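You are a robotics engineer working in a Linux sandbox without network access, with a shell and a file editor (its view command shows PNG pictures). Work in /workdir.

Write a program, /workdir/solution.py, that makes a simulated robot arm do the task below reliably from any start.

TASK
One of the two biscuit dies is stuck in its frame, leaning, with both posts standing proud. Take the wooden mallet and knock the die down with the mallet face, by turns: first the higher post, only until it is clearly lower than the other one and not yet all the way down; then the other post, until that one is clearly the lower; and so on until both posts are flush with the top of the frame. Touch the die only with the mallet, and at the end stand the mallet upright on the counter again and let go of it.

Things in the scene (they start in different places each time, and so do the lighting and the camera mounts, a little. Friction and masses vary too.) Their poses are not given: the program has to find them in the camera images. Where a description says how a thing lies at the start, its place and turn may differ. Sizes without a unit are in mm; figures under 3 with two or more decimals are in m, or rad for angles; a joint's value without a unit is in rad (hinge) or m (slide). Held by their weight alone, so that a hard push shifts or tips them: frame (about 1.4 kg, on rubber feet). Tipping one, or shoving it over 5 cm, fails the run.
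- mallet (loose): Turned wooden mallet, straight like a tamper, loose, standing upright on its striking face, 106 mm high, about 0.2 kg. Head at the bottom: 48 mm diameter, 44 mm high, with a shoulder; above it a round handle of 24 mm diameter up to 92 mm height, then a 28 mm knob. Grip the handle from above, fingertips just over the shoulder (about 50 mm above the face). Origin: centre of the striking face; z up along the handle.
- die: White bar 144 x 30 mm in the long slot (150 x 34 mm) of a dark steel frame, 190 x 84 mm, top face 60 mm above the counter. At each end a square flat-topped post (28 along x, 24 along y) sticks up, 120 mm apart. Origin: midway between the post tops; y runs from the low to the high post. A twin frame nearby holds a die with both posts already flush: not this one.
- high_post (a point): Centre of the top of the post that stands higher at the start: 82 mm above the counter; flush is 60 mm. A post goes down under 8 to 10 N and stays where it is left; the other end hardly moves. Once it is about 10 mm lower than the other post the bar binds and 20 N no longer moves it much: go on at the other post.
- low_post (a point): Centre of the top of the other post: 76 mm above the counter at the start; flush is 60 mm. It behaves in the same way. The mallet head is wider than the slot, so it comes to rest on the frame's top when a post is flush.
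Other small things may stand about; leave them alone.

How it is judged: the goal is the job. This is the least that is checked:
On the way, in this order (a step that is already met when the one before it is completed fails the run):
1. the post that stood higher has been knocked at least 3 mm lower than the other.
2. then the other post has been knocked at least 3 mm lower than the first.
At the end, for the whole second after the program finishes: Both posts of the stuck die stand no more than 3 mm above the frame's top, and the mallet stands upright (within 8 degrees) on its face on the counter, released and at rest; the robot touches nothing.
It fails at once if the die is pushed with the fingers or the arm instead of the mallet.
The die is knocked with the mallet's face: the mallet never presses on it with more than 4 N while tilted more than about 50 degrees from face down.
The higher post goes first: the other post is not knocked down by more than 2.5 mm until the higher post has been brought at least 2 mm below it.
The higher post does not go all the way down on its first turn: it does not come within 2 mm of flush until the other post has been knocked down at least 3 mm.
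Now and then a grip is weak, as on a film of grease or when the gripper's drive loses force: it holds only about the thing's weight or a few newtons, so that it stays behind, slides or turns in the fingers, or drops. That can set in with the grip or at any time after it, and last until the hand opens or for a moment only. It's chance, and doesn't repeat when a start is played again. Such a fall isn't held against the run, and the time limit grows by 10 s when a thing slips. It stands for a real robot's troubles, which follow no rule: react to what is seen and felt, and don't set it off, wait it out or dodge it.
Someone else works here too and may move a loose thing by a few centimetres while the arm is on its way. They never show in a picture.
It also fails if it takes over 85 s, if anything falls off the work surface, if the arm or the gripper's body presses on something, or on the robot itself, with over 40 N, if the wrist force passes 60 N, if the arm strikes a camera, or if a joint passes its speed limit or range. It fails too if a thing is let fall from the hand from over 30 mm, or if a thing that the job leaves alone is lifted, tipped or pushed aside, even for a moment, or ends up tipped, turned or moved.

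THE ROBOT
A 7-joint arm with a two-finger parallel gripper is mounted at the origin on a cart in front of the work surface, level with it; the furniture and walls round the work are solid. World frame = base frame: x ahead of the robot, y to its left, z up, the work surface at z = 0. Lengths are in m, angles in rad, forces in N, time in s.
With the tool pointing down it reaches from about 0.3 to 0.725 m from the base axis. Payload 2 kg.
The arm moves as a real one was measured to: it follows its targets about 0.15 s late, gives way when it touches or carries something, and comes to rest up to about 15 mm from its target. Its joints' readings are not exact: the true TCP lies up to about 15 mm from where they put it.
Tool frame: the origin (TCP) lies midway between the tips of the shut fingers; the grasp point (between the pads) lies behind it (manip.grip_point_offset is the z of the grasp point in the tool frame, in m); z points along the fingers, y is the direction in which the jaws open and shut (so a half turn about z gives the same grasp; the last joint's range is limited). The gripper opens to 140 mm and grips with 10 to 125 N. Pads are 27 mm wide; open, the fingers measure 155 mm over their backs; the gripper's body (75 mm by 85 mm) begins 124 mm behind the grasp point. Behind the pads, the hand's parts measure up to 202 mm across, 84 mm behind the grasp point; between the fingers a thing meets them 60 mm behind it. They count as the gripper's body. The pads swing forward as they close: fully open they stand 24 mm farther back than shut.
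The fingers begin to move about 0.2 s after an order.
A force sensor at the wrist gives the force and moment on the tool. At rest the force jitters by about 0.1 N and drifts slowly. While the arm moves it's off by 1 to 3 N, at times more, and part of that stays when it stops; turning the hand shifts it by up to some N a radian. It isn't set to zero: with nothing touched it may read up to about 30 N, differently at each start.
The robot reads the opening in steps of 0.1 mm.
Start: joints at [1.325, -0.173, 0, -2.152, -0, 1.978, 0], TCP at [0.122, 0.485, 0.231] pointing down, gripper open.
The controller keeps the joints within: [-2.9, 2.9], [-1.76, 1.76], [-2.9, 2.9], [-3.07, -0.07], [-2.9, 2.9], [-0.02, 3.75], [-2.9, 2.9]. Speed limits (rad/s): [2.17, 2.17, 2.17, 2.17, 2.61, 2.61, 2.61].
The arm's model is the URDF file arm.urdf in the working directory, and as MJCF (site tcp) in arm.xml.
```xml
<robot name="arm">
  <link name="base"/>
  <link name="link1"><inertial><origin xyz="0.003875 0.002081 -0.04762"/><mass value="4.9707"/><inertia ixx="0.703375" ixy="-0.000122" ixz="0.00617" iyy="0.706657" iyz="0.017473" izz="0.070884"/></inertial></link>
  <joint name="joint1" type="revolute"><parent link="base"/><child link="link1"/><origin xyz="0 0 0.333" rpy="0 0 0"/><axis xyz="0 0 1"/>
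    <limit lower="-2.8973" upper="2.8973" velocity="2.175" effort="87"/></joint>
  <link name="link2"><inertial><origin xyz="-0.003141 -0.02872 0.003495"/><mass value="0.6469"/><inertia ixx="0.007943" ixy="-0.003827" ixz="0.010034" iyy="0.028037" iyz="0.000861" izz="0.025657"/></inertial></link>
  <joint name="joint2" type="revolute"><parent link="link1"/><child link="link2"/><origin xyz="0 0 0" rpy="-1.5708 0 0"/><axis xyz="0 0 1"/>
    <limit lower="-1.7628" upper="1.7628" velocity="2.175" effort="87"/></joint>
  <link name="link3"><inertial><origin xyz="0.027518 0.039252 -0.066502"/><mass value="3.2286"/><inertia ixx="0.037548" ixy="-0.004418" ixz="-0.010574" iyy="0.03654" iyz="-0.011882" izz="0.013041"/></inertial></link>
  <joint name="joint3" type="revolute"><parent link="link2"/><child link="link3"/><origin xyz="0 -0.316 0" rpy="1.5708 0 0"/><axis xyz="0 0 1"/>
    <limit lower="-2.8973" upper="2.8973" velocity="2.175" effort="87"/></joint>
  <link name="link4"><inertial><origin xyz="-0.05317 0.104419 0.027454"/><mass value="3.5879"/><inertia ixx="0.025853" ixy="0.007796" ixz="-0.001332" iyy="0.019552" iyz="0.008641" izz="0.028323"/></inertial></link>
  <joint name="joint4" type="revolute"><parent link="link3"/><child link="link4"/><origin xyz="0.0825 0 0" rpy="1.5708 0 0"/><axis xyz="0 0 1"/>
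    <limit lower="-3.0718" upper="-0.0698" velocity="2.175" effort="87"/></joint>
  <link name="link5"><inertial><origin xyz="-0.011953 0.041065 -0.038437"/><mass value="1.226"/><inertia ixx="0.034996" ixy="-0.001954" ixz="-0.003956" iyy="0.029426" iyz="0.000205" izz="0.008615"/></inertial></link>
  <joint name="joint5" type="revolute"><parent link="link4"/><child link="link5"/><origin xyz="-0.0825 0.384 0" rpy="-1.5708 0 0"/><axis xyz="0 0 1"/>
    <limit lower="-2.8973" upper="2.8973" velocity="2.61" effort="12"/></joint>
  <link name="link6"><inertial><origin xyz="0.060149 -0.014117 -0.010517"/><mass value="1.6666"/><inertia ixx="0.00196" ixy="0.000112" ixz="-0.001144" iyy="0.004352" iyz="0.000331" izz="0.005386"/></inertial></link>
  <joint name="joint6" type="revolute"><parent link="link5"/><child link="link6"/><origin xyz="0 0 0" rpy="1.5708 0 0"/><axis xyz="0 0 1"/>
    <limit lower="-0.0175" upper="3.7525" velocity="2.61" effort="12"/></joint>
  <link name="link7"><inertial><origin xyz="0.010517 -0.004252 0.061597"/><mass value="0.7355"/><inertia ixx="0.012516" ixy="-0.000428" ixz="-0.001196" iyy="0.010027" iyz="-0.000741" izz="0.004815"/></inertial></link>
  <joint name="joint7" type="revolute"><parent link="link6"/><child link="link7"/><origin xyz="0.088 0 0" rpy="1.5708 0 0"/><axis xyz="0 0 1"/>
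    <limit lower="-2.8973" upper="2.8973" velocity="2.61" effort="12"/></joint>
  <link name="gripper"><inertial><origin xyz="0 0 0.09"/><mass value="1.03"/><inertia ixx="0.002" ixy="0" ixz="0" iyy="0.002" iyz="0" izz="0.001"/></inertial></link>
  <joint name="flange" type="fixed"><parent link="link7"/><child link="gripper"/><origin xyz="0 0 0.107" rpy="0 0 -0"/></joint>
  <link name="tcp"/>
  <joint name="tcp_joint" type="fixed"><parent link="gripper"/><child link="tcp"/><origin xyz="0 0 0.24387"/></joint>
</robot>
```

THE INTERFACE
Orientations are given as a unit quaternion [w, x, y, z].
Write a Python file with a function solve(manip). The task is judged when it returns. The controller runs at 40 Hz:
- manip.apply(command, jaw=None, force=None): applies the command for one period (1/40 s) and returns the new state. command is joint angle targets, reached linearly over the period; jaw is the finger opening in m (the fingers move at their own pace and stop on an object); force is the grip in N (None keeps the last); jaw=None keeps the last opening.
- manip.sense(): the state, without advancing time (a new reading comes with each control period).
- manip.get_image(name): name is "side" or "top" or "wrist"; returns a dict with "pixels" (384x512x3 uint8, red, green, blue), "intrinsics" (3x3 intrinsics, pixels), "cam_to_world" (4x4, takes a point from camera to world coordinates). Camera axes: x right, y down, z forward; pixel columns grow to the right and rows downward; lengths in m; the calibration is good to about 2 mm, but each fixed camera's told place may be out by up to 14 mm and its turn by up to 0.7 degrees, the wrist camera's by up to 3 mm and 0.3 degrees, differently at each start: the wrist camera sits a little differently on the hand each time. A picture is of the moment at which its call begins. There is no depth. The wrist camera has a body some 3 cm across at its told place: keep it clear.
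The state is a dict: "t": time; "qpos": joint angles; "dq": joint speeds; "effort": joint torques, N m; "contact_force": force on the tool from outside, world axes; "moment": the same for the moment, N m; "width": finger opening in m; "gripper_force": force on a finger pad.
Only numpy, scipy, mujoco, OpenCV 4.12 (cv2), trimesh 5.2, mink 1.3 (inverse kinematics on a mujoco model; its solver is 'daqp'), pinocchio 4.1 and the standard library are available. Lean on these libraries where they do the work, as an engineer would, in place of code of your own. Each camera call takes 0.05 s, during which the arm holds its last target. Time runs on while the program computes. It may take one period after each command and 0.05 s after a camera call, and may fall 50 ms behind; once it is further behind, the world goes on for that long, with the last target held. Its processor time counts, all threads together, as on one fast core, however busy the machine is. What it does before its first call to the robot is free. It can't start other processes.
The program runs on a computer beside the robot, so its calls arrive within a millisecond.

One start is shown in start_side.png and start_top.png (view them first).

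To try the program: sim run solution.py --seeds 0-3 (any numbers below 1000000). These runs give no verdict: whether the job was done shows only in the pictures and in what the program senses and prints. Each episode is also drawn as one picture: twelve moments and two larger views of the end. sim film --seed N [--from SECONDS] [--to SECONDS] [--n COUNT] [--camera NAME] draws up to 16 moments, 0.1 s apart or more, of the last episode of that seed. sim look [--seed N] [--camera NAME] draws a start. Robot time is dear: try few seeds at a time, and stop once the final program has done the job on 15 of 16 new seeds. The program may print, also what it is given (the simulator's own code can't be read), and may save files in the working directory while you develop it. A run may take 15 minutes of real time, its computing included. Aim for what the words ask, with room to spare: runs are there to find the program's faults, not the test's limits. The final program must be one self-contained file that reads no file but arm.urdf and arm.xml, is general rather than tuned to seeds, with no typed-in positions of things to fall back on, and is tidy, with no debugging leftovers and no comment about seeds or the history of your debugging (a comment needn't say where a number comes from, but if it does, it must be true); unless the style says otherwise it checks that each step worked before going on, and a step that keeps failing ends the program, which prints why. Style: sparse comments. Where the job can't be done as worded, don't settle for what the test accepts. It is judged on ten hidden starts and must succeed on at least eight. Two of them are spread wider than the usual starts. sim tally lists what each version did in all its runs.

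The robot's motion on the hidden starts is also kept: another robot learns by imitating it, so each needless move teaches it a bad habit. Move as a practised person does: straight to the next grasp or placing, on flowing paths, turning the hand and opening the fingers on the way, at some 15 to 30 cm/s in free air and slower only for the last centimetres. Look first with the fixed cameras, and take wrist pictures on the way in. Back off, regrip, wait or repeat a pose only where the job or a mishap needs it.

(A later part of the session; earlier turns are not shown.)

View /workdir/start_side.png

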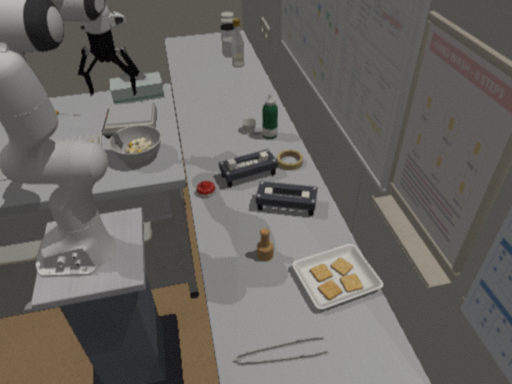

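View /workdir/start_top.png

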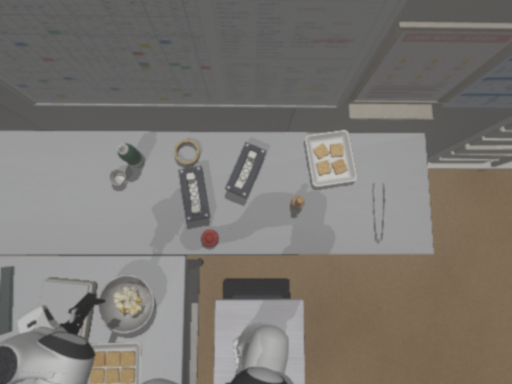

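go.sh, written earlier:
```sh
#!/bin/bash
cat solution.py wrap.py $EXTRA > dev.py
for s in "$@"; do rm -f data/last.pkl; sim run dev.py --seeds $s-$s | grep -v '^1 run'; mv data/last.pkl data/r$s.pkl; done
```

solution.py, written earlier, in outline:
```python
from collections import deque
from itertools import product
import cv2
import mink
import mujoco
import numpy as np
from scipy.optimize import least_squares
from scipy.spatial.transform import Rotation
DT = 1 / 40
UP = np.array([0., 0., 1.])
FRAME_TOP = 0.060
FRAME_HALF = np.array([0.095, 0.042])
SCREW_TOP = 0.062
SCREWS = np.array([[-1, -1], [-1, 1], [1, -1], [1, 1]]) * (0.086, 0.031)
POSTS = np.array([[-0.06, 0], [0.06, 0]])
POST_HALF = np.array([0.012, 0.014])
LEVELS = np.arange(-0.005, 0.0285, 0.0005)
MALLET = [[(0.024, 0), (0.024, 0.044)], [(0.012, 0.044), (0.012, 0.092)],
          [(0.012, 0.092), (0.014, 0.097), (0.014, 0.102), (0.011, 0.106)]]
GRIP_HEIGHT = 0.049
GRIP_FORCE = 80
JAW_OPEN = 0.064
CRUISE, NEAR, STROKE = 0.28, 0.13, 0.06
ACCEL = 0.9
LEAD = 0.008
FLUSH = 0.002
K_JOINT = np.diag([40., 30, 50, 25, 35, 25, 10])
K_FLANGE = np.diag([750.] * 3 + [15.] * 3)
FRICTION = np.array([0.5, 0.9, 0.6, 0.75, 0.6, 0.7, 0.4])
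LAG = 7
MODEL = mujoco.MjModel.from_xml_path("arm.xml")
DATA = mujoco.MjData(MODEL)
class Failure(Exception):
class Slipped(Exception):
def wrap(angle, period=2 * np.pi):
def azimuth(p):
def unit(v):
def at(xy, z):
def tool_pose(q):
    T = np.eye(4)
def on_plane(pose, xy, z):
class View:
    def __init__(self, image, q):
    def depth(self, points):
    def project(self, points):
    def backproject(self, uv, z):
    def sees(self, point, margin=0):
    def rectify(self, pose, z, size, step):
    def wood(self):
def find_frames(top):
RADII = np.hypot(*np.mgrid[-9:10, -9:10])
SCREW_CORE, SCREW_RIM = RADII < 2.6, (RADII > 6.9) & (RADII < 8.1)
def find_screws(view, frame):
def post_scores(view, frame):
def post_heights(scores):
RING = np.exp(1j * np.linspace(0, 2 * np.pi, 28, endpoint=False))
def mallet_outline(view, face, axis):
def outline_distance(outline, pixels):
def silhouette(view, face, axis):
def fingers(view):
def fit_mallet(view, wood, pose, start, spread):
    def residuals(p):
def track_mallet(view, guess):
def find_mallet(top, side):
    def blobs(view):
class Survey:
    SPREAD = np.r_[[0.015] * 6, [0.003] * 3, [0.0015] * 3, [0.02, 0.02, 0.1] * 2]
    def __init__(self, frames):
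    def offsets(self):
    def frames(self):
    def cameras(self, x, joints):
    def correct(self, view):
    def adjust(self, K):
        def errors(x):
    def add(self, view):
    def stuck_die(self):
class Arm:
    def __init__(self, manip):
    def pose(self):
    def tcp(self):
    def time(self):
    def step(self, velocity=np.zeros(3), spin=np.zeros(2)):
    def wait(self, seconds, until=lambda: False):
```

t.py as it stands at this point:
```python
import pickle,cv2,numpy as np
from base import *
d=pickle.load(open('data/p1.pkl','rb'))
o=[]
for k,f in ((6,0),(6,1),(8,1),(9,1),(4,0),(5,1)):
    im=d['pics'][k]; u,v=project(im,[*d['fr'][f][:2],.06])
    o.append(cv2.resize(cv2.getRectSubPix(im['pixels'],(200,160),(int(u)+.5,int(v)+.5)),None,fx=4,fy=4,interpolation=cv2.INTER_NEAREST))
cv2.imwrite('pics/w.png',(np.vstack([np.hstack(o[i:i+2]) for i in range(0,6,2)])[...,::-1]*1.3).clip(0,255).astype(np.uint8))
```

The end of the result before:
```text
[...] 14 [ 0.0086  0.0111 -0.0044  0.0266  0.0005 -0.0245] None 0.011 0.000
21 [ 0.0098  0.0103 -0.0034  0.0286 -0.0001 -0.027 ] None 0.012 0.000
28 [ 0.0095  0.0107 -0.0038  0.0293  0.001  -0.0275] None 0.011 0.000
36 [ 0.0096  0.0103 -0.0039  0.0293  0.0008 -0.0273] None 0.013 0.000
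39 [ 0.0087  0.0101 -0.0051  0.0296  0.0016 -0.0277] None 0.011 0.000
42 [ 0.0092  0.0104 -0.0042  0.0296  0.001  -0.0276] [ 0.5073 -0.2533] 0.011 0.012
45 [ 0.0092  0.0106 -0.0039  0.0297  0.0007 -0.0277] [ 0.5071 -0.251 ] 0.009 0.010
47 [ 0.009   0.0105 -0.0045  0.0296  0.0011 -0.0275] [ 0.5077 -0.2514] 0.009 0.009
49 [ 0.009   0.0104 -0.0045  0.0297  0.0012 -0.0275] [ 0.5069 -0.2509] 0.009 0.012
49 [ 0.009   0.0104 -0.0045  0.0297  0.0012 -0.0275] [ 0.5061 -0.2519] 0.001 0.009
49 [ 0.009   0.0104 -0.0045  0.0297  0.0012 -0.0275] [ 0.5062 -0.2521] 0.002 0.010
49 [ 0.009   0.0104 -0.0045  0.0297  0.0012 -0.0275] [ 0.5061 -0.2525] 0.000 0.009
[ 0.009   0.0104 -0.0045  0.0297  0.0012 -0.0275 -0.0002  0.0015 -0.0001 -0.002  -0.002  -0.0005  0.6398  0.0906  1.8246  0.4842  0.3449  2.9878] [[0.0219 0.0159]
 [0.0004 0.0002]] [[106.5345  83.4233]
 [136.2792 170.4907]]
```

```bash
cd /workdir; ./go.sh 0
```

```text
seed 0: ran (16.37 s, 0.1 s of it while the program computed)
  peaks (forces smoothed over 0.04 s; joint_speed as a share of its limit): {'wrist_N': 17.33, 'joint_speed': 0.28}
  printed:
    survey [ 0.0048  0.0031 -0.0092  0.0286  0.0024 -0.0284 -0.0003  0.0022 -0.0003 -0.0008 -0.0012 -0.0004  0.64    0.0873  1.8195  0.4856  0.3423  2.9829] [[0.0219 0.016 ]
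     [0.0007 0.0001]] [[ 61.4945  95.6329]
     [112.7359 116.4356]]
    grip 5.225 0.024366000000000002 [-0.0003 -0.0005  0.051  -0.008 ] 0.04870120984459869 [ 0.0014 -0.0009]
    hold 6.75 0.023842000000000002 [0.001  0.0003 0.002  0.0057]
    posts [0.0216 0.0157] [0.0219 0.016 ]
    knock 7.775 0.022320714036043632 0.012896101088198747
    hold 8.4 0.023842000000000002 [0.0009 0.0003 0.0021 0.0008]
    posts [   nan 0.0156] [0.008 0.016]
    knock 9.525 0.015756898238175082 0.00016952028582684076
    hold 10.175 0.023842000000000002 [0.0023 0.0004 0.0047 0.0165]
    posts [0.007  0.0004] [0.008 0.   ]
    knock 11.175 0.006881283471987243 0.0004147410062928236
    hold 11.425 0.023842000000000002 [-0.0003  0.0004  0.0005  0.02  ]
    posts [   nan 0.0016] [0. 0.]
    hold 11.75 0.023842000000000002 [0.0013 0.0004 0.0033 0.0089]
    posts [   nan 0.0014] [0. 0.]
    hold 12.05 0.023842000000000002 [0.0021 0.0005 0.0043 0.0108]
    posts [0.0004 0.001 ] [0. 0.]
    hold 12.375 0.023842000000000002 [0.0026 0.0006 0.0052 0.0157]
    posts [0.0007    nan] [0. 0.]
    down 0.0002562473690005118
    end [-0.0003  0.0001]
seed 0 drawn, picture: /workdir/pics/film_15_0.png
```

View /workdir/pics/film_15_0.png

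```bash
cd /workdir; cat > show.py <<'E'
import pickle,sys,cv2,numpy as np
from solution import tool_pose
np.set_printoptions(precision=1,suppress=True,linewidth=200)
d=pickle.load(open(f'data/r{sys.argv[1]}.pkl','rb'));L=d['log']
t0,t1,k=float(sys.argv[2]),float(sys.argv[3]),int(sys.argv[4]);F0=L[0]['contact_force']
for l in [l for l in L if t0<=l['t']<=t1][::k]:
    T=tool_pose(l['qpos']+L[-1]['off']);print('%.3f'%l['t'],l['leg'],l['pos']*1000,T[:3,3]*1000,np.degrees(T[:2,2]),l['contact_force']-F0,'%.1f %.0f'%(l['width']*1000,l['gripper_force']))
P=[]
for p in d['pics']:
    if p['name']=='wrist' and t0<=p['state']['t']<=t1: P.append(cv2.putText(p['pixels'].copy(),'%.2f'%p['state']['t'],(5,25),0,.8,(255,255,0),2))
if P:
    P=P[:16];P+=[P[0]*0]*(-len(P)%4);cv2.imwrite('pics/w.png',np.vstack([np.hstack(P[i:i+4]) for i in range(0,len(P),4)])[...,::-1])
E
python show.py 0 3.4 15 2
```

View /workdir/pics/w.png

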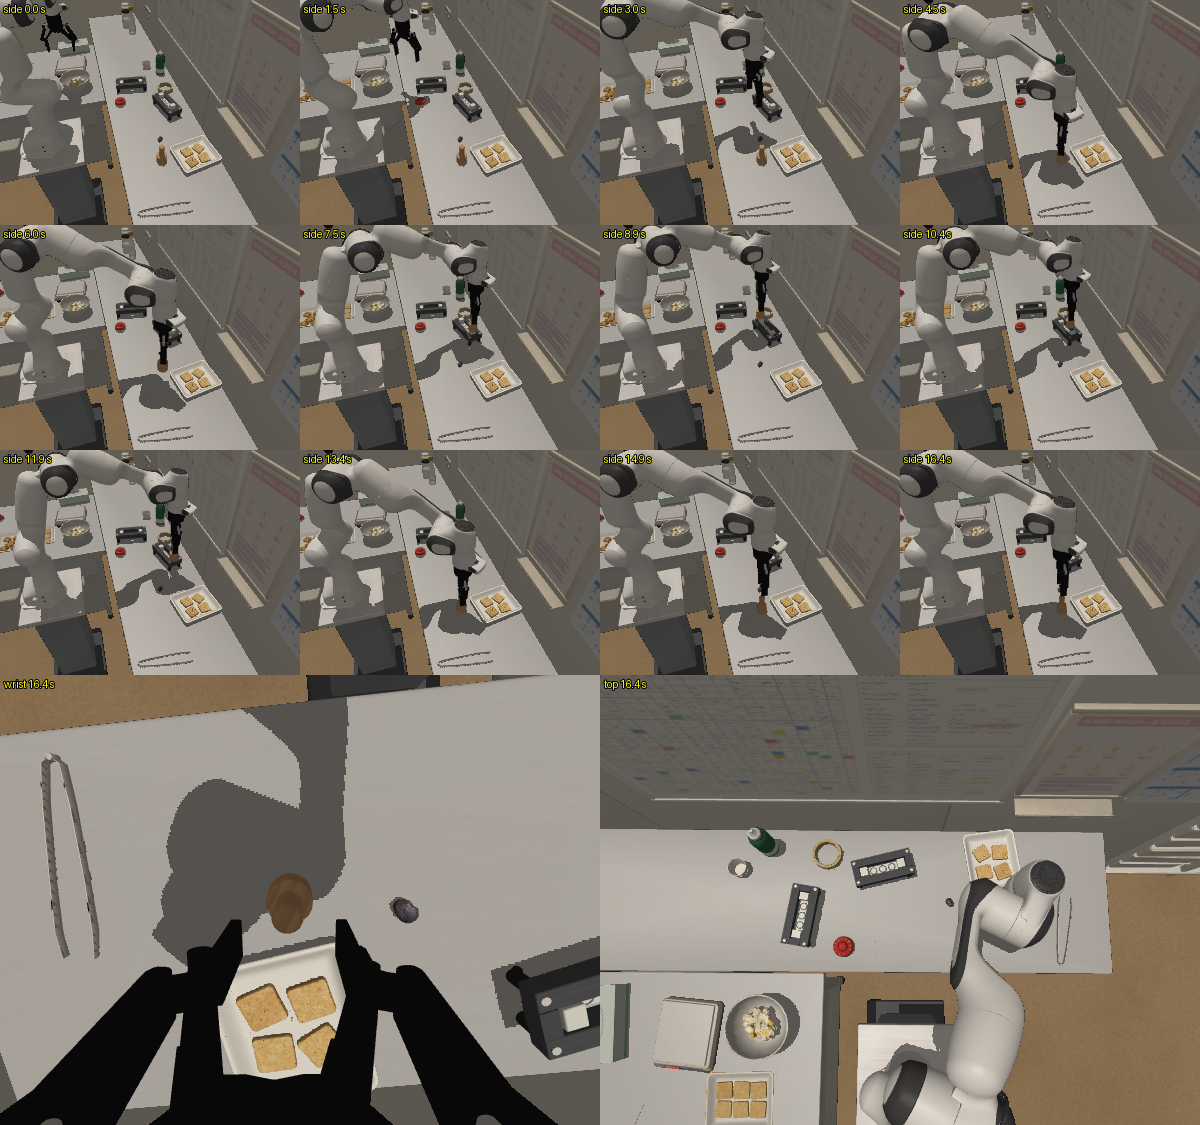

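```text
3.400 12 [ 522.2 -158.9  164.9] [ 527.  -130.   169.4] [-0.1  0. ] [-0.1 -0.7  0.3] 140.0 0
3.450 12 [ 520.4 -168.5  162.9] [ 525.3 -139.2  167.7] [-0.1  0. ] [ 0.2 -0.2  0.8] 140.0 0
3.550 12 [ 516.9 -187.8  158.8] [ 521.6 -158.4  164.2] [-0.1  0. ] [ 0.9 -1.2 -1.2] 117.6 0
3.600 12 [ 515.2 -197.4  156.8] [ 519.7 -167.4  162.4] [-0.1  0. ] [-0.7 -2.9 -1.7] 105.2 0
3.650 12 [ 513.4 -207.   154.7] [ 517.9 -175.7  160.5] [-0.1  0. ] [-0.1  0.5 -0.7] 92.6 0
3.700 12 [ 511.7 -216.7  152.7] [ 516.1 -185.1  158.7] [-0. -0.] [ 0.6 -0.5  0.1] 80.2 0
3.750 12 [ 509.9 -226.3  150.6] [ 514.1 -195.3  156.7] [ 0. -0.] [ 0.5 -0.3 -0.8] 67.7 0
3.800 13 [ 508.4 -234.5  147.8] [ 512.  -205.8  154.6] [ 0. -0.] [ 0.7 -1.1  0.5] 64.1 0
3.900 13 [ 506.8 -243.5  138.2] [ 508.  -226.1  150.3] [ 0.1 -0.1] [ 0.1 -2.8 -1.1] 64.1 0
3.950 13 [ 506.4 -245.7  132.3] [ 506.5 -233.8  147.9] [ 0.  -0.1] [ 0.5 -1.2  1. ] 64.1 0
4.000 13 [ 506.3 -246.8  125.9] [ 505.5 -239.6  144.3] [ 0.1 -0.1] [-0.9 -1.1  0.5] 64.1 0
4.050 13 [ 506.2 -247.8  119.5] [ 504.8 -243.6  139.4] [ 0.  -0.1] [ 0.  -1.9  0.7] 64.1 0
4.100 13 [ 506.  -248.9  113. ] [ 504.7 -245.8  133.4] [-0.1 -0. ] [ 0.3 -2.4  0.5] 64.1 0
4.200 13 [ 505.4 -251.6  100.3] [ 505.6 -246.4  119.3] [-0.2  0. ] [ 1.  -1.4  0.8] 64.1 0
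4.250 13 [ 505. -253.   94.] [ 506.2 -246.1  112.4] [-0.3  0.1] [ 0.7 -1.2 -0.9] 64.1 0
4.300 14 [ 504.7 -254.    88.1] [ 506.6 -246.2  106.2] [-0.3  0.1] [ 1.2 -0.5  0.2] 64.1 0
4.350 14 [ 504.7 -254.2   83.6] [ 506.7 -247.2   99.8] [-0.3  0.1] [ 0.9 -1.1 -0.8] 64.1 0
4.400 14 [ 504.7 -254.3   79.1] [ 506.2 -248.7   93.3] [-0.3  0.1] [-0.2 -0.3 -0.5] 64.1 0
4.450 14 [ 504.6 -254.4   74.6] [ 505.6 -250.4   87.4] [-0.3  0.1] [ 0.7 -0.6 -1.3] 64.1 0
4.550 14 [ 504.7 -254.4   65.6] [ 505.  -253.    77.8] [-0.3  0.1] [ 0.6 -0.4 -1.4] 64.1 0
4.600 14 [ 504.7 -254.4   61.1] [ 505.  -253.6   74.3] [-0.3  0.1] [ 0.6 -0.9  0.3] 64.1 0
4.650 14 [ 504.8 -254.4   56.6] [ 505.3 -253.7   70.9] [-0.2  0. ] [ 0.7 -1.1 -0.1] 64.1 0
4.700 14 [ 504.8 -254.4   52.8] [ 505.5 -253.5   67.2] [-0.2  0. ] [ 0.2 -1.2  0.5] 64.1 0
4.750 14 [ 504.8 -254.4   50.2] [ 505.5 -253.1   63.1] [-0.1  0. ] [ 0.2 -1.5  0.3] 64.1 0
4.850 14 [ 504.5 -254.8   48.7] [ 505.4 -252.6   55. ] [-0.1  0. ] [ 0.4 -1.3 -0.9] 64.1 0
4.900 14 [ 504.5 -254.8   48.7] [ 505.4 -252.7   51.8] [-0.1  0. ] [ 0.5 -0.8 -1. ] 64.1 0
4.950 14 [ 504.5 -254.8   48.7] [ 505.5 -253.1   49.6] [-0.1  0. ] [ 0.5 -0.4 -1.1] 64.1 0
5.000 14 [ 504.5 -254.8   48.7] [ 505.7 -253.7   48.7] [-0.1 -0. ] [ 0.3 -0.9 -0.9] 64.1 0
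5.050 14 [ 504.5 -254.8   48.7] [ 505.7 -254.3   48.5] [-0. -0.] [ 0.1 -0.9 -0.3] 64.1 0
5.100 14 [ 504.5 -254.8   48.7] [ 505.9 -254.9   48.6] [ 0.1 -0. ] [ 0.1 -1.  -0.6] 54.1 0
5.150 14 [ 504.5 -254.8   48.7] [ 505.9 -255.2   48.6] [ 0.1 -0.1] [-0.2 -1.1 -0.2] 41.7 0
5.200 14 [ 504.5 -254.8   48.7] [ 505.9 -255.4   48.7] [ 0.1 -0.1] [-0.6 -1.8  0.5] 29.2 1
5.300 0 [ 504.5 -254.8   53.8] [ 506.1 -255.7   48.9] [ 0.2 -0.1] [ 0.3 -0.9  0.4] 23.8 78
5.350 0 [ 504.5 -254.8   58.8] [ 506.2 -255.7   48.9] [ 0.2 -0.1] [ 0.2 -0.8  1. ] 23.8 78
5.400 0 [ 504.5 -254.8   66.1] [ 506.4 -255.7   49.5] [ 0.2 -0.1] [-0.1 -0.5 -3.6] 23.8 78
5.450 0 [ 504.5 -254.8   75.6] [ 506.8 -255.8   51.3] [ 0.2 -0.1] [-0.1 -0.7 -3.1] 23.8 78
5.500 0 [ 504.5 -254.8   85.6] [ 507.4 -256.1   55.3] [ 0.3 -0.1] [-0.5 -1.  -4. ] 23.8 78
5.550 0 [ 504.5 -254.8   95.6] [ 508.2 -256.4   61.8] [ 0.3 -0.2] [ 0.2 -0.  -2.7] 23.8 78
5.600 0 [ 504.5 -254.8  105.6] [ 509.1 -256.9   70.8] [ 0.4 -0.2] [ 0.2 -0.4 -3. ] 23.8 78
5.650 1 [ 504.7 -254.4  115.4] [ 509.9 -257.3   81.8] [ 0.5 -0.2] [-0.  -0.9 -2. ] 23.8 78
5.700 1 [ 505.8 -252.3  123.9] [ 510.3 -257.6   93.9] [ 0.6 -0.3] [ 0.9 -1.2 -1.6] 23.8 78
5.750 1 [ 507.8 -248.5  131.2] [ 510.2 -257.4  106.3] [ 0.6 -0.3] [ 0.8 -1.8 -0.9] 23.8 78
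5.800 1 [ 510.7 -243.   137.3] [ 509.8 -256.6  118.1] [ 0.7 -0.3] [ 0.5 -1.8 -0.5] 23.8 78
5.850 1 [ 514.5 -235.9  142.1] [ 509.7 -254.5  128.6] [ 0.7 -0.3] [-0.  -2.3 -0.7] 23.8 78
5.900 1 [ 519.1 -227.3  145.5] [ 510.1 -250.7  137.2] [ 0.7 -0.3] [-0.9 -3.8  0.7] 23.8 78
5.950 1 [ 524.5 -217.   147.6] [ 511.7 -244.9  143.8] [ 0.7 -0.3] [ 0.4 -2.5  0.3] 23.8 78
6.000 1 [ 530.7 -205.2  148.3] [ 514.7 -236.8  148.4] [ 0.7 -0.3] [ 0.4 -1.6  0.1] 23.8 78
6.050 1 [ 537.3 -192.8  148.4] [ 518.9 -226.8  151.1] [ 0.7 -0.2] [-0.7 -2.  -0.2] 23.8 78
6.100 1 [ 543.8 -180.4  148.5] [ 524.3 -215.1  152.1] [ 0.6 -0.2] [ 0.1 -1.2 -0.1] 23.8 78
6.150 1 [ 550.4 -168.1  148.7] [ 530.6 -202.   152.1] [ 0.6 -0.1] [-0.4 -1.  -0.6] 23.8 78
6.200 1 [ 556.9 -155.7  148.8] [ 537.1 -188.2  151.3] [ 0.6 -0.1] [ 0.1 -0.9 -1.2] 23.8 78
6.250 1 [ 563.5 -143.3  148.9] [ 543.8 -174.2  150.4] [ 0.6 -0.1] [-0.6 -0.8 -1.4] 23.8 78
6.300 1 [ 570.  -130.9  149. ] [ 550.5 -160.6  149.6] [ 0.6 -0. ] [-0.8 -1.4 -1.9] 23.8 78
6.350 1 [ 576.6 -118.6  149.2] [ 557.  -147.7  149.1] [ 0.6 -0. ] [-0.1 -0.6 -1.1] 23.8 78
6.400 1 [ 583.1 -106.2  149.3] [ 563.5 -135.3  148.9] [0.6 0. ] [ 0.1 -0.3 -2.6] 23.8 78
6.450 1 [589.6 -93.8 149.4] [ 569.9 -123.3  149.1] [0.6 0. ] [ 0.2 -0.1 -2.1] 23.8 78
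6.500 1 [596.2 -81.4 149.5] [ 576.2 -111.5  149.4] [0.7 0.1] [-1.  -1.1 -2.5] 23.8 78
6.550 1 [602.7 -69.1 149.7] [582.5 -99.6 149.9] [0.7 0.1] [-1.  -1.8 -2.1] 23.8 78
6.600 1 [609.3 -56.7 149.8] [588.7 -87.6 150.3] [0.7 0.1] [-0.1 -1.6 -2. ] 23.8 78
6.650 1 [615.8 -44.3 149.9] [595.  -75.3 150.6] [0.7 0.1] [ 1.4 -1.2 -2. ] 23.8 78
6.700 1 [622.4 -32.  150. ] [601.3 -62.9 150.9] [0.8 0.2] [ 2.  -0.8 -0.9] 23.8 78
6.750 1 [628.9 -19.6 150.2] [607.6 -50.4 151.1] [0.8 0.2] [ 0.5 -0.9 -1.5] 23.8 78
6.850 2 [642.    4.5 150.3] [620.  -25.8 151.2] [0.8 0.3] [ 2.3  1.  -0.3] 23.8 78
6.900 2 [647.4  14.4 149.8] [625.5 -14.9 151. ] [0.8 0.3] [-1.1 -2.4 -0.5] 23.8 78
6.950 2 [651.7  22.4 148.8] [631.3  -4.2 151. ] [0.7 0.3] [-0.5 -1.3 -1.3] 23.8 78
7.000 2 [655.   28.4 147.3] [637.6   7.2 151.1] [0.8 0.4] [ 0.5 -0.2 -1.1] 23.8 78
7.050 2 [657.3  32.5 145.3] [643.6  18.4 150.8] [0.8 0.4] [ 0.9  0.1 -0.4] 23.8 78
7.100 2 [658.4  34.7 142.9] [648.6  27.8 149.7] [0.7 0.4] [ 1.3  1.8 -0.4] 23.8 78
7.150 2 [658.6  34.9 140. ] [653.   34.9 147.7] [0.7 0.4] [ 0.8  1.9 -0.1] 23.8 78
7.200 2 [658.4  34.6 137. ] [656.7  38.9 144.9] [0.7 0.4] [ 1.3  2.1 -1. ] 23.8 78
7.250 2 [658.2  34.4 134. ] [658.4  39.7 141.1] [0.5 0.4] [ 1.6  1.4 -1.9] 23.8 78
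7.300 2 [658.1  34.1 131.1] [657.9  38.1 136.7] [0.1 0.3] [ 1.   0.3 -2.2] 23.8 78
7.350 2 [657.9  33.8 128.1] [656.8  35.  132.6] [-0.2  0.2] [ 1.3 -0.4 -1.7] 23.8 78
7.400 2 [657.8  33.5 125.1] [656.4  32.1 130. ] [-0.4  0.1] [0.3 0.  3.8] 23.8 78
7.450 2 [657.6  33.2 122.1] [656.6  30.7 129.6] [-0.4  0. ] [0.4 0.  2.5] 23.8 78
7.500 2 [657.5  32.9 119.1] [656.6  30.3 129.6] [-0.4  0. ] [0.3 0.3 3.9] 23.8 78
7.550 2 [657.3  32.6 116.2] [656.7  30.3 129.5] [-0.4  0. ] [0.2 1.1 5.2] 23.8 78
7.600 2 [657.2  32.4 113.2] [656.8  30.4 129. ] [-0.4  0. ] [0.1 0.7 5.4] 23.8 78
7.650 2 [657.   32.1 110.2] [656.9  30.3 127.8] [-0.4  0. ] [-0.3  0.3  6. ] 23.8 78
7.700 2 [656.9  31.8 107.2] [657.   30.3 125.7] [-0.5  0. ] [-0.2  0.3  6.3] 23.8 78
7.750 2 [656.7  31.5 104.2] [657.3  29.9 123. ] [-0.4 -0. ] [-0.2  0.4  7.1] 23.8 78
7.800 0 [656.6  31.2 101.8] [657.8  29.8 120. ] [-0.4 -0. ] [0.3 1.  7.2] 23.8 78
7.850 0 [656.4  31.  101.6] [658.1  29.8 116.8] [-0.4 -0. ] [-0.1  0.7 10.3] 23.8 79
7.900 0 [656.3  30.9 103.7] [659.3  29.5 115.4] [-0.2 -0. ] [ 0.3  0.8 15.6] 23.8 79
7.950 0 [656.3  30.8 108. ] [659.8  29.2 115.6] [-0.1 -0. ] [-1.   0.9 12.2] 23.8 79
8.000 0 [656.3  30.8 114.6] [659.9  29.2 115.8] [-0.1 -0. ] [-0.6  1.2  8.1] 23.8 78
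8.050 1 [656.2  31.4 122.7] [660.   29.2 116.1] [-0.1 -0. ] [-0.1  1.5  4.1] 23.8 78
8.100 1 [655.6  34.  129.9] [659.6  29.1 116.6] [-0.2 -0. ] [ 0.4  0.6 -0.4] 23.8 78
8.150 1 [654.4  38.6 136.1] [659.1  28.8 117.8] [-0.3 -0. ] [-0.1 -0.9 -3.2] 23.8 78
8.200 1 [652.7  45.  141.2] [658.9  28.9 120.7] [-0.4 -0. ] [-0.2 -1.1 -3.2] 23.8 78
8.250 1 [650.5  53.3 145.1] [658.9  30.  125.5] [-0.4 -0. ] [ 0.8 -2.7 -2.9] 23.8 78
8.300 1 [647.8  63.3 147.7] [658.6  33.1 131.8] [-0.3 -0. ] [ 1.7 -2.8 -2.1] 23.8 78
8.350 1 [644.6  75.  148.8] [657.6  38.9 138.4] [-0.3 -0. ] [ 0.8 -3.8 -0.6] 23.8 78
8.400 1 [641.   88.1 148.3] [655.4  47.6 144.4] [-0.3 -0. ] [ 0.7 -3.   0. ] 23.8 78
8.500 2 [633.9 114.6 146.5] [650.7  72.4 152. ] [-0. -0.] [ 1.1  0.4 -0. ] 23.8 78
8.550 2 [630.9 125.4 145.2] [647.   85.9 152.6] [-0.1 -0. ] [ 1.5 -3.4 -0.2] 23.8 78
8.600 2 [628.6 134.  143.6] [642.   99.7 151.3] [-0.3 -0. ] [ 1.2 -2.  -1.4] 23.8 78
8.650 2 [626.8 140.5 141.6] [636.3 114.1 148.8] [-0.7 -0.1] [ 0.  -2.  -2.6] 23.8 78
8.700 2 [625.7 144.9 139.3] [631.4 127.4 145.9] [-0.9 -0.2] [-0.4  0.6 -1.2] 23.8 78
8.750 2 [625.1 147.1 136.6] [627.6 138.3 143. ] [-1.  -0.2] [ 0.7  2.4 -1.7] 23.8 78
8.800 2 [625.  147.4 133.7] [624.9 145.9 140.2] [-1.  -0.2] [ 0.1  2.6 -2.2] 23.8 78
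8.850 2 [625.  147.2 130.7] [623.4 149.9 137.6] [-1.  -0.2] [-0.8  2.5 -2.1] 23.8 78
8.900 2 [625.1 147.1 127.7] [622.9 150.5 135. ] [-0.9 -0.2] [-0.2  1.  -2. ] 23.8 78
8.950 2 [625.1 147.  124.7] [623.2 148.5 132.5] [-0.8 -0.2] [-1.1 -0.4 -2. ] 23.8 78
9.000 2 [625.1 146.8 121.7] [623.8 145.4 129.9] [-0.6 -0.3] [ 0.1 -1.4 -1.1] 23.8 78
9.050 2 [625.2 146.7 118.7] [624.3 142.6 127.3] [-0.5 -0.4] [-0.1 -1.9 -1.7] 23.8 78
9.100 2 [625.2 146.6 115.7] [624.9 141.2 125. ] [-0.4 -0.4] [-0.3 -0.6  3.1] 23.8 78
9.150 2 [625.2 146.4 112.7] [626.1 141.5 124.2] [-0.1 -0.3] [-0.2 -0.1  5.2] 23.8 78
9.200 2 [625.3 146.3 109.7] [626.6 141.6 123.7] [ 0.  -0.3] [-0.4 -1.3  5.7] 23.8 78
9.250 2 [625.3 146.2 106.7] [626.5 141.6 122.7] [ 0.1 -0.3] [-0.7 -0.5  6.2] 23.8 78
9.300 2 [625.4 146.  103.7] [626.2 141.5 121.1] [ 0.1 -0.2] [-0.5 -0.6  5.7] 23.8 78
9.350 2 [625.4 145.9 100.7] [625.9 141.4 118.8] [ 0.2 -0.2] [-0.1  0.   5.6] 23.8 78
9.400 2 [625.4 145.8  97.7] [625.7 141.4 116.1] [ 0.2 -0.2] [-1.3 -0.1  6.3] 23.8 78
9.450 2 [625.5 145.6  94.7] [625.4 141.5 113.1] [ 0.2 -0.2] [-1.1  0.7  7. ] 23.8 78
9.500 2 [625.5 145.5  91.7] [625.2 141.7 110.1] [ 0.2 -0.2] [-1.4  0.5  6.6] 23.8 78
9.550 0 [625.5 145.4  89.3] [626.  141.6 109. ] [ 0.3 -0.2] [-2.3 -1.1 12.3] 23.8 79
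9.600 0 [625.6 145.3  89.1] [626.3 141.5 109. ] [ 0.4 -0.2] [-2.9 -1.  15.3] 23.8 79
9.650 0 [625.6 145.2  91.2] [626.3 141.5 108.9] [ 0.4 -0.2] [-3.3 -1.2 16.8] 23.8 79
9.700 0 [625.6 145.1  95.5] [626.3 141.5 108.9] [ 0.4 -0.2] [-3.3 -1.1 16.8] 23.8 79
9.750 0 [625.6 145.1 102.1] [626.3 141.5 109.1] [ 0.4 -0.2] [-2.8 -1.1 12.8] 23.8 79
9.800 1 [625.7 144.7 110.1] [626.4 141.5 109.3] [ 0.4 -0.2] [-2.1 -0.6  8.7] 23.8 79
9.850 1 [626.3 142.2 117.4] [626.5 141.6 109.6] [ 0.4 -0.2] [-0.5 -0.4  1.1] 23.8 78
9.900 1 [627.5 137.7 123.7] [626.8 141.5 109.9] [ 0.5 -0.2] [-0.5 -0.2 -2.4] 23.8 78
9.950 1 [629.1 131.2 129. ] [627.5 140.7 111.3] [ 0.5 -0.2] [-0.3  0.4 -3.5] 23.8 78
10.000 1 [631.2 122.9 133.2] [628.8 138.8 114.6] [ 0.5 -0.2] [-0.1  1.5 -4. ] 23.8 78
10.050 1 [633.8 112.8 136.1] [630.7 135.1 119.8] [ 0.6 -0.2] [ 0.1  2.4 -2.9] 23.8 78
10.100 1 [636.8 101.  137.6] [633.  128.9 126.2] [ 0.6 -0.2] [ 1.   1.5 -1.5] 23.8 78
10.150 1 [640.2  87.7 137.7] [635.4 120.1 132.5] [ 0.7 -0.2] [ 0.4  2.6 -1.6] 23.8 78
10.250 1 [647.1  60.5 137.2] [640.8  95.4 140.6] [ 0.8 -0.2] [-0.7  1.2 -0.1] 23.8 78
10.300 2 [650.1  48.6 136.7] [643.1  81.7 141.7] [ 0.8 -0.2] [ 1.5 -3.4  0.1] 23.8 78
10.350 2 [652.6  38.8 135.7] [644.9  68.  141.4] [ 0.7 -0.3] [ 0.  -0.7 -1.8] 23.8 78
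10.400 2 [654.5  31.1 134.2] [647.   53.7 140.4] [ 0.7 -0.3] [-0.1 -0.2 -0.8] 23.8 78
10.450 2 [656.   25.5 132.3] [649.1  39.8 138.9] [ 0.6 -0.3] [ 0.2 -1.  -2. ] 23.8 78
10.500 2 [656.8  22.1 130. ] [651.2  27.8 137.1] [ 0.5 -0.3] [ 0.8 -3.4 -0.5] 23.8 78
10.550 2 [657.1  20.8 127.3] [653.   18.8 135. ] [ 0.4 -0.4] [ 1.1 -3.3 -0.9] 23.8 78
10.600 2 [657.   21.2 124.4] [654.2  13.3 132.5] [ 0.3 -0.4] [ 1.4 -3.7 -1. ] 23.8 78
10.650 2 [657.   21.6 121.4] [654.6  11.5 129.5] [ 0.1 -0.4] [ 1.6 -3.6 -0.5] 23.8 78
10.700 2 [656.9  21.9 118.4] [654.3  13.  126.1] [-0.  -0.3] [ 1.1 -2.5 -0.8] 23.8 78
10.750 2 [656.8  22.3 115.4] [654.1  16.9 122.8] [-0.2 -0.2] [-0.  -1.8 -1.3] 23.8 78
10.800 2 [656.7  22.7 112.5] [654.1  21.4 119.7] [-0.3 -0.1] [-0.2 -0.9 -1.8] 23.8 78
10.850 2 [656.6  23.1 109.5] [654.3  25.  116.8] [-0.3  0. ] [-0.   0.2 -2.3] 23.8 78
10.900 2 [656.5  23.4 106.5] [655.   26.8 114.9] [-0.3  0. ] [ 0.3 -1.1  3.8] 23.8 78
10.950 2 [656.4  23.8 103.5] [655.7  27.  114.4] [-0.2  0. ] [-0.5 -1.2  4.3] 23.8 78
11.000 2 [656.3  24.2 100.6] [655.9  26.9 114.3] [-0.2  0. ] [-0.5 -1.2  4.6] 23.8 78
11.050 2 [656.2  24.5  97.6] [655.9  27.  113.9] [-0.2  0. ] [-0.5 -1.   5.6] 23.8 78
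11.100 2 [656.1  24.9  94.6] [655.9  27.  112.7] [-0.2  0. ] [-1.  -1.4  5.7] 23.8 78
11.150 2 [656.   25.3  91.6] [655.8  27.  110.5] [-0.2  0. ] [-1.3 -0.6  5.9] 23.8 78
11.200 0 [655.9  25.6  89.2] [656.2  27.1 108.9] [-0.1  0. ] [-2.1 -1.  14.2] 23.8 79
11.250 0 [655.9  25.9  89.1] [656.7  27.1 109.1] [-0.  0.] [-3.  -1.8 15.2] 23.8 79
11.300 0 [655.8  26.1  91.1] [656.7  27.1 109. ] [-0.  0.] [-3.6 -1.9 16.8] 23.8 79
11.350 0 [655.8  26.2  95.5] [656.7  27.1 109. ] [-0.  0.] [-3.7 -1.9 16.7] 23.8 79
11.400 0 [655.8  26.2 102. ] [656.7  27.2 109.2] [-0.  0.] [-3. -2. 13.] 23.8 79
11.500 1 [653.7  22.  116.3] [656.9  27.5 109.6] [0. 0.] [-1.1 -1.2  1.7] 23.8 78
11.550 1 [651.5  17.9 122.3] [657.   27.9 109.6] [0. 0.] [ 0.2 -0.5 -0.8] 23.8 78
11.600 1 [648.4  12.2 127.2] [657.2  27.8 110.3] [0.1 0. ] [ 0.3  0.2 -3.1] 23.8 78
11.650 1 [644.4   4.7 130.9] [657.1  26.4 112.6] [0.1 0. ] [ 1.2  0.9 -2.7] 23.8 78
11.700 1 [639.5  -4.5 133.5] [656.4  23.2 116.9] [0.1 0. ] [ 0.6  0.8 -2.9] 23.8 78
11.750 1 [633.7 -15.4 134.8] [655.1  17.7 122.6] [0.1 0. ] [ 1.2  0.4 -1.8] 23.8 78
11.850 1 [620.4 -40.  135.2] [651.5  -0.6 133.5] [ 0.6 -0. ] [ 0.6 -1.3  0.1] 23.8 78
11.900 1 [613.7 -52.3 135.4] [647.3 -11.7 136.6] [ 0.6 -0. ] [3.2 1.8 0. ] 23.8 78
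11.950 1 [607.1 -64.6 135.6] [640.4 -24.3 137.8] [ 0.4 -0.1] [ 3.4  0.4 -1.1] 23.8 78
12.000 1 [600.5 -77.  135.8] [631.3 -38.8 137.5] [-0.1 -0.1] [ 1.4 -0.9 -2.2] 23.8 78
12.050 1 [593.8 -89.3 136. ] [621.5 -54.  136.7] [-0.5 -0. ] [ 0.3 -0.4 -3. ] 23.8 78
12.150 1 [ 580.5 -113.9  136.4] [604.3 -82.2 135.5] [-0.9  0. ] [ 0.8 -3.3 -2.6] 23.8 78
12.200 1 [ 573.9 -126.2  136.6] [597.6 -93.4 135.6] [-0.9  0. ] [ 1.1 -0.1 -0.5] 23.8 78
12.250 1 [ 567.2 -138.6  136.8] [ 591.  -103.8  135.7] [-0.9  0.1] [ 0.7  1.4 -1.9] 23.8 78
12.300 1 [ 560.6 -150.9  137. ] [ 584.  -115.2  136. ] [-0.9  0.1] [ 0.2  0.6 -2.3] 23.8 78
12.350 1 [ 553.9 -163.2  137.2] [ 576.8 -127.5  136.4] [-0.9  0.1] [ 1.2  0.8 -2.3] 23.8 78
12.450 1 [ 540.6 -187.8  137.6] [ 562.1 -153.6  137.3] [-0.8  0.1] [-1.2 -0.5 -0.7] 23.8 78
12.500 1 [ 534.  -200.2  137.8] [ 555.3 -165.5  137.8] [-0.7  0.1] [-1.3 -2.5 -2.1] 23.8 78
12.550 2 [ 527.6 -212.1  137.6] [ 549.  -176.4  138.1] [-0.6  0.1] [ 0.8  1.5 -0.8] 23.8 78
12.600 2 [ 521.9 -222.5  136. ] [ 542.3 -188.1  138.3] [-0.6  0.1] [ 1.2  1.3 -1.1] 23.8 78
12.650 2 [ 517.1 -231.5  133. ] [ 535.1 -200.7  138.4] [-0.6  0.1] [ 0.7 -0.1 -1.2] 23.8 78
12.700 2 [ 513.2 -238.8  128.5] [ 528.  -213.4  138.1] [-0.5  0.1] [-0.1 -2.4 -1. ] 23.8 78
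12.750 2 [ 510.1 -244.5  122.8] [ 521.4 -225.2  136.9] [-0.5  0.1] [-1.7 -2.3  0.5] 23.8 78
12.800 2 [ 507.9 -248.6  115.8] [ 515.9 -235.3  134.3] [-0.4  0.1] [-0.5 -2.  -0.7] 23.8 78
12.850 2 [ 506.6 -251.   107.7] [ 511.  -243.   130.1] [-0.4  0.1] [-1.1 -2.5 -0.3] 23.8 78
12.900 2 [ 506.1 -251.9   98.8] [ 507.2 -248.   124.6] [-0.4  0.1] [-0.7 -2.4 -1.1] 23.8 78
12.950 2 [ 505.7 -252.7   89.9] [ 504.5 -250.8  117.6] [-0.4  0.1] [-0.5 -2.8 -0.1] 23.8 78
13.000 2 [ 505.3 -253.5   80.9] [ 503.  -251.5  109.4] [-0.4  0.1] [ 0.  -2.1 -0.5] 23.8 78
13.050 3 [ 504.9 -254.1   73.6] [ 502.5 -251.   100.3] [-0.4  0.1] [ 0.2 -1.3 -0.9] 23.8 78
13.100 3 [ 504.7 -254.4   68.6] [ 502.4 -250.1   90.6] [-0.4  0.1] [ 0.6  0.5 -2.2] 23.8 78
13.150 3 [ 504.7 -254.5   65.8] [ 502.6 -249.3   81. ] [-0.4  0.1] [ 1.2 -0.2 -2.6] 23.8 78
13.200 3 [ 504.7 -254.5   63.8] [ 502.9 -249.2   72.4] [-0.4  0.1] [ 0.1 -0.1 -2.7] 23.8 78
13.250 3 [ 504.7 -254.5   61.8] [ 503.5 -249.6   65.7] [-0.4  0.1] [ 0.1 -0.1 -3.8] 23.8 78
13.300 3 [ 504.7 -254.6   59.8] [ 504.3 -250.4   61.1] [-0.3  0.1] [ 1.  -0.7 -3.8] 23.8 78
13.350 3 [ 504.7 -254.6   57.8] [ 505.1 -251.4   58.5] [-0.2  0. ] [ 0.9 -0.5 -2.6] 23.8 78
13.400 3 [ 504.6 -254.6   55.8] [ 505.7 -252.5   57.4] [-0.1 -0. ] [ 0.2 -0.4 -2.4] 23.8 78
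13.450 3 [ 504.6 -254.6   53.8] [ 506.1 -253.5   57.3] [-0.  -0.1] [-0.   0.1 -1.6] 23.8 78
13.500 3 [ 504.6 -254.6   51.8] [ 506.3 -254.3   57.4] [ 0.1 -0.1] [ 0.2 -0.3 -1.6] 23.8 78
13.550 3 [ 504.6 -254.6   49.8] [ 506.3 -254.9   57.4] [ 0.1 -0.1] [ 0.3 -0.2 -1.5] 23.8 78
13.600 3 [ 504.6 -254.6   47.8] [ 506.2 -255.4   57. ] [ 0.1 -0.1] [ 0.4 -0.8 -1.3] 23.8 78
13.650 3 [ 504.6 -254.6   45.8] [ 505.9 -255.6   55.9] [ 0.1 -0.1] [ 0.1 -0.9 -1.6] 23.8 78
13.700 3 [ 504.6 -254.6   43.8] [ 505.6 -255.5   54.1] [ 0.1 -0.1] [ 0.5 -0.8 -1.4] 23.8 78
13.750 3 [ 504.6 -254.6   41.8] [ 505.3 -255.2   51.8] [ 0.1 -0.1] [ 0.5 -0.3 -1.2] 23.8 78
13.800 3 [ 504.6 -254.6   39.8] [ 505. -255.   49.] [ 0.  -0.1] [-1.3 -0.6  4.7] 23.8 79
13.850 0 [ 504.6 -254.7   39.5] [ 506.3 -255.9   48.8] [ 0.3 -0.2] [-0.1  0.3  5.1] 23.8 78
13.900 0 [ 504.6 -254.7   41.4] [ 506.3 -255.9   48.8] [ 0.3 -0.2] [-1.  -0.   7.1] 23.8 78
13.950 0 [ 504.6 -254.7   44.4] [ 506.3 -255.8   48.8] [ 0.3 -0.2] [-1.1 -0.   7.1] 23.8 78
14.000 0 [ 504.6 -254.7   47.2] [ 506.3 -255.8   48.8] [ 0.3 -0.2] [-0.7  0.3  4.6] 23.8 78
14.050 0 [ 504.6 -254.7   48.5] [ 506.3 -255.8   48.8] [ 0.3 -0.2] [-0.1  0.  -0.6] 33.8 0
14.100 0 [ 504.6 -254.7   48.5] [ 506.5 -255.8   49. ] [ 0.3 -0.2] [-0.1 -0.1  0.4] 46.1 0
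14.150 0 [ 504.6 -254.7   50.2] [ 506.8 -255.9   49.2] [ 0.3 -0.2] [0.  0.2 0. ] 58.7 0
14.200 0 [ 504.6 -254.7   54.1] [ 507.2 -256.    49.5] [ 0.3 -0.2] [ 0.3 -0.3 -0.1] 63.8 0
14.250 0 [ 504.6 -254.7   60.3] [ 507.6 -256.3   50. ] [ 0.4 -0.3] [ 0.3 -0.4 -0.4] 63.9 0
14.300 0 [ 504.6 -254.7   68.8] [ 508.3 -256.6   51.3] [ 0.5 -0.3] [ 0.2 -0.2 -1.1] 64.1 0
14.350 0 [ 504.6 -254.7   78.8] [ 509.  -256.9   54. ] [ 0.5 -0.3] [ 0.5 -0.2 -1.8] 64.1 0
14.400 0 [ 504.6 -254.7   88.8] [ 509.8 -257.4   58.8] [ 0.6 -0.3] [ 0.8 -1.4 -2.2] 64.1 0
14.450 0 [ 504.6 -254.7   98.8] [ 510.7 -257.9   66.3] [ 0.6 -0.4] [ 0.2 -0.3 -2.4] 64.1 0
14.500 0 [ 504.6 -254.7  108.8] [ 511.7 -258.4   76.1] [ 0.7 -0.4] [ 0.8  0.3 -0.7] 64.1 0
14.550 0 [ 504.6 -254.7  118.1] [ 512.3 -258.7   87.5] [ 0.7 -0.4] [ 1.2 -0.7 -1.1] 64.1 0
14.600 0 [ 504.6 -254.7  126.3] [ 512.4 -258.8   99.7] [ 0.8 -0.5] [ 0.8 -0.3 -0. ] 64.1 0
14.650 0 [ 504.6 -254.7  133.3] [ 512.  -258.6  111.8] [ 0.8 -0.5] [ 0.4 -0.9  0.5] 64.1 0
14.700 0 [ 504.6 -254.7  139.1] [ 511.  -258.1  123.1] [ 0.9 -0.5] [ 0.6 -0.6  0.4] 64.1 0
14.750 0 [ 504.6 -254.7  143.8] [ 509.8 -257.5  132.8] [ 0.9 -0.5] [ 0.3 -0.9  1.1] 64.1 0
14.800 0 [ 504.6 -254.7  147.2] [ 508.4 -256.8  140.7] [ 0.8 -0.5] [ 0.2 -0.7  1.8] 64.1 0
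14.850 0 [ 504.6 -254.7  149.2] [ 507.  -256.1  146.5] [ 0.8 -0.4] [-0.1 -0.5  0.7] 64.1 0
14.900 0 [ 504.6 -254.7  149.6] [ 505.8 -255.4  150.4] [ 0.7 -0.4] [-0.3 -0.7  0.8] 64.1 0
14.950 0 [ 504.6 -254.7  149.6] [ 504.7 -254.9  152.5] [ 0.6 -0.3] [-0.1 -0.4  0.9] 64.1 0
15.000 0 [ 504.6 -254.7  149.6] [ 503.9 -254.5  152.8] [ 0.4 -0.3] [ 0.4 -0.7  0.4] 64.1 0
```

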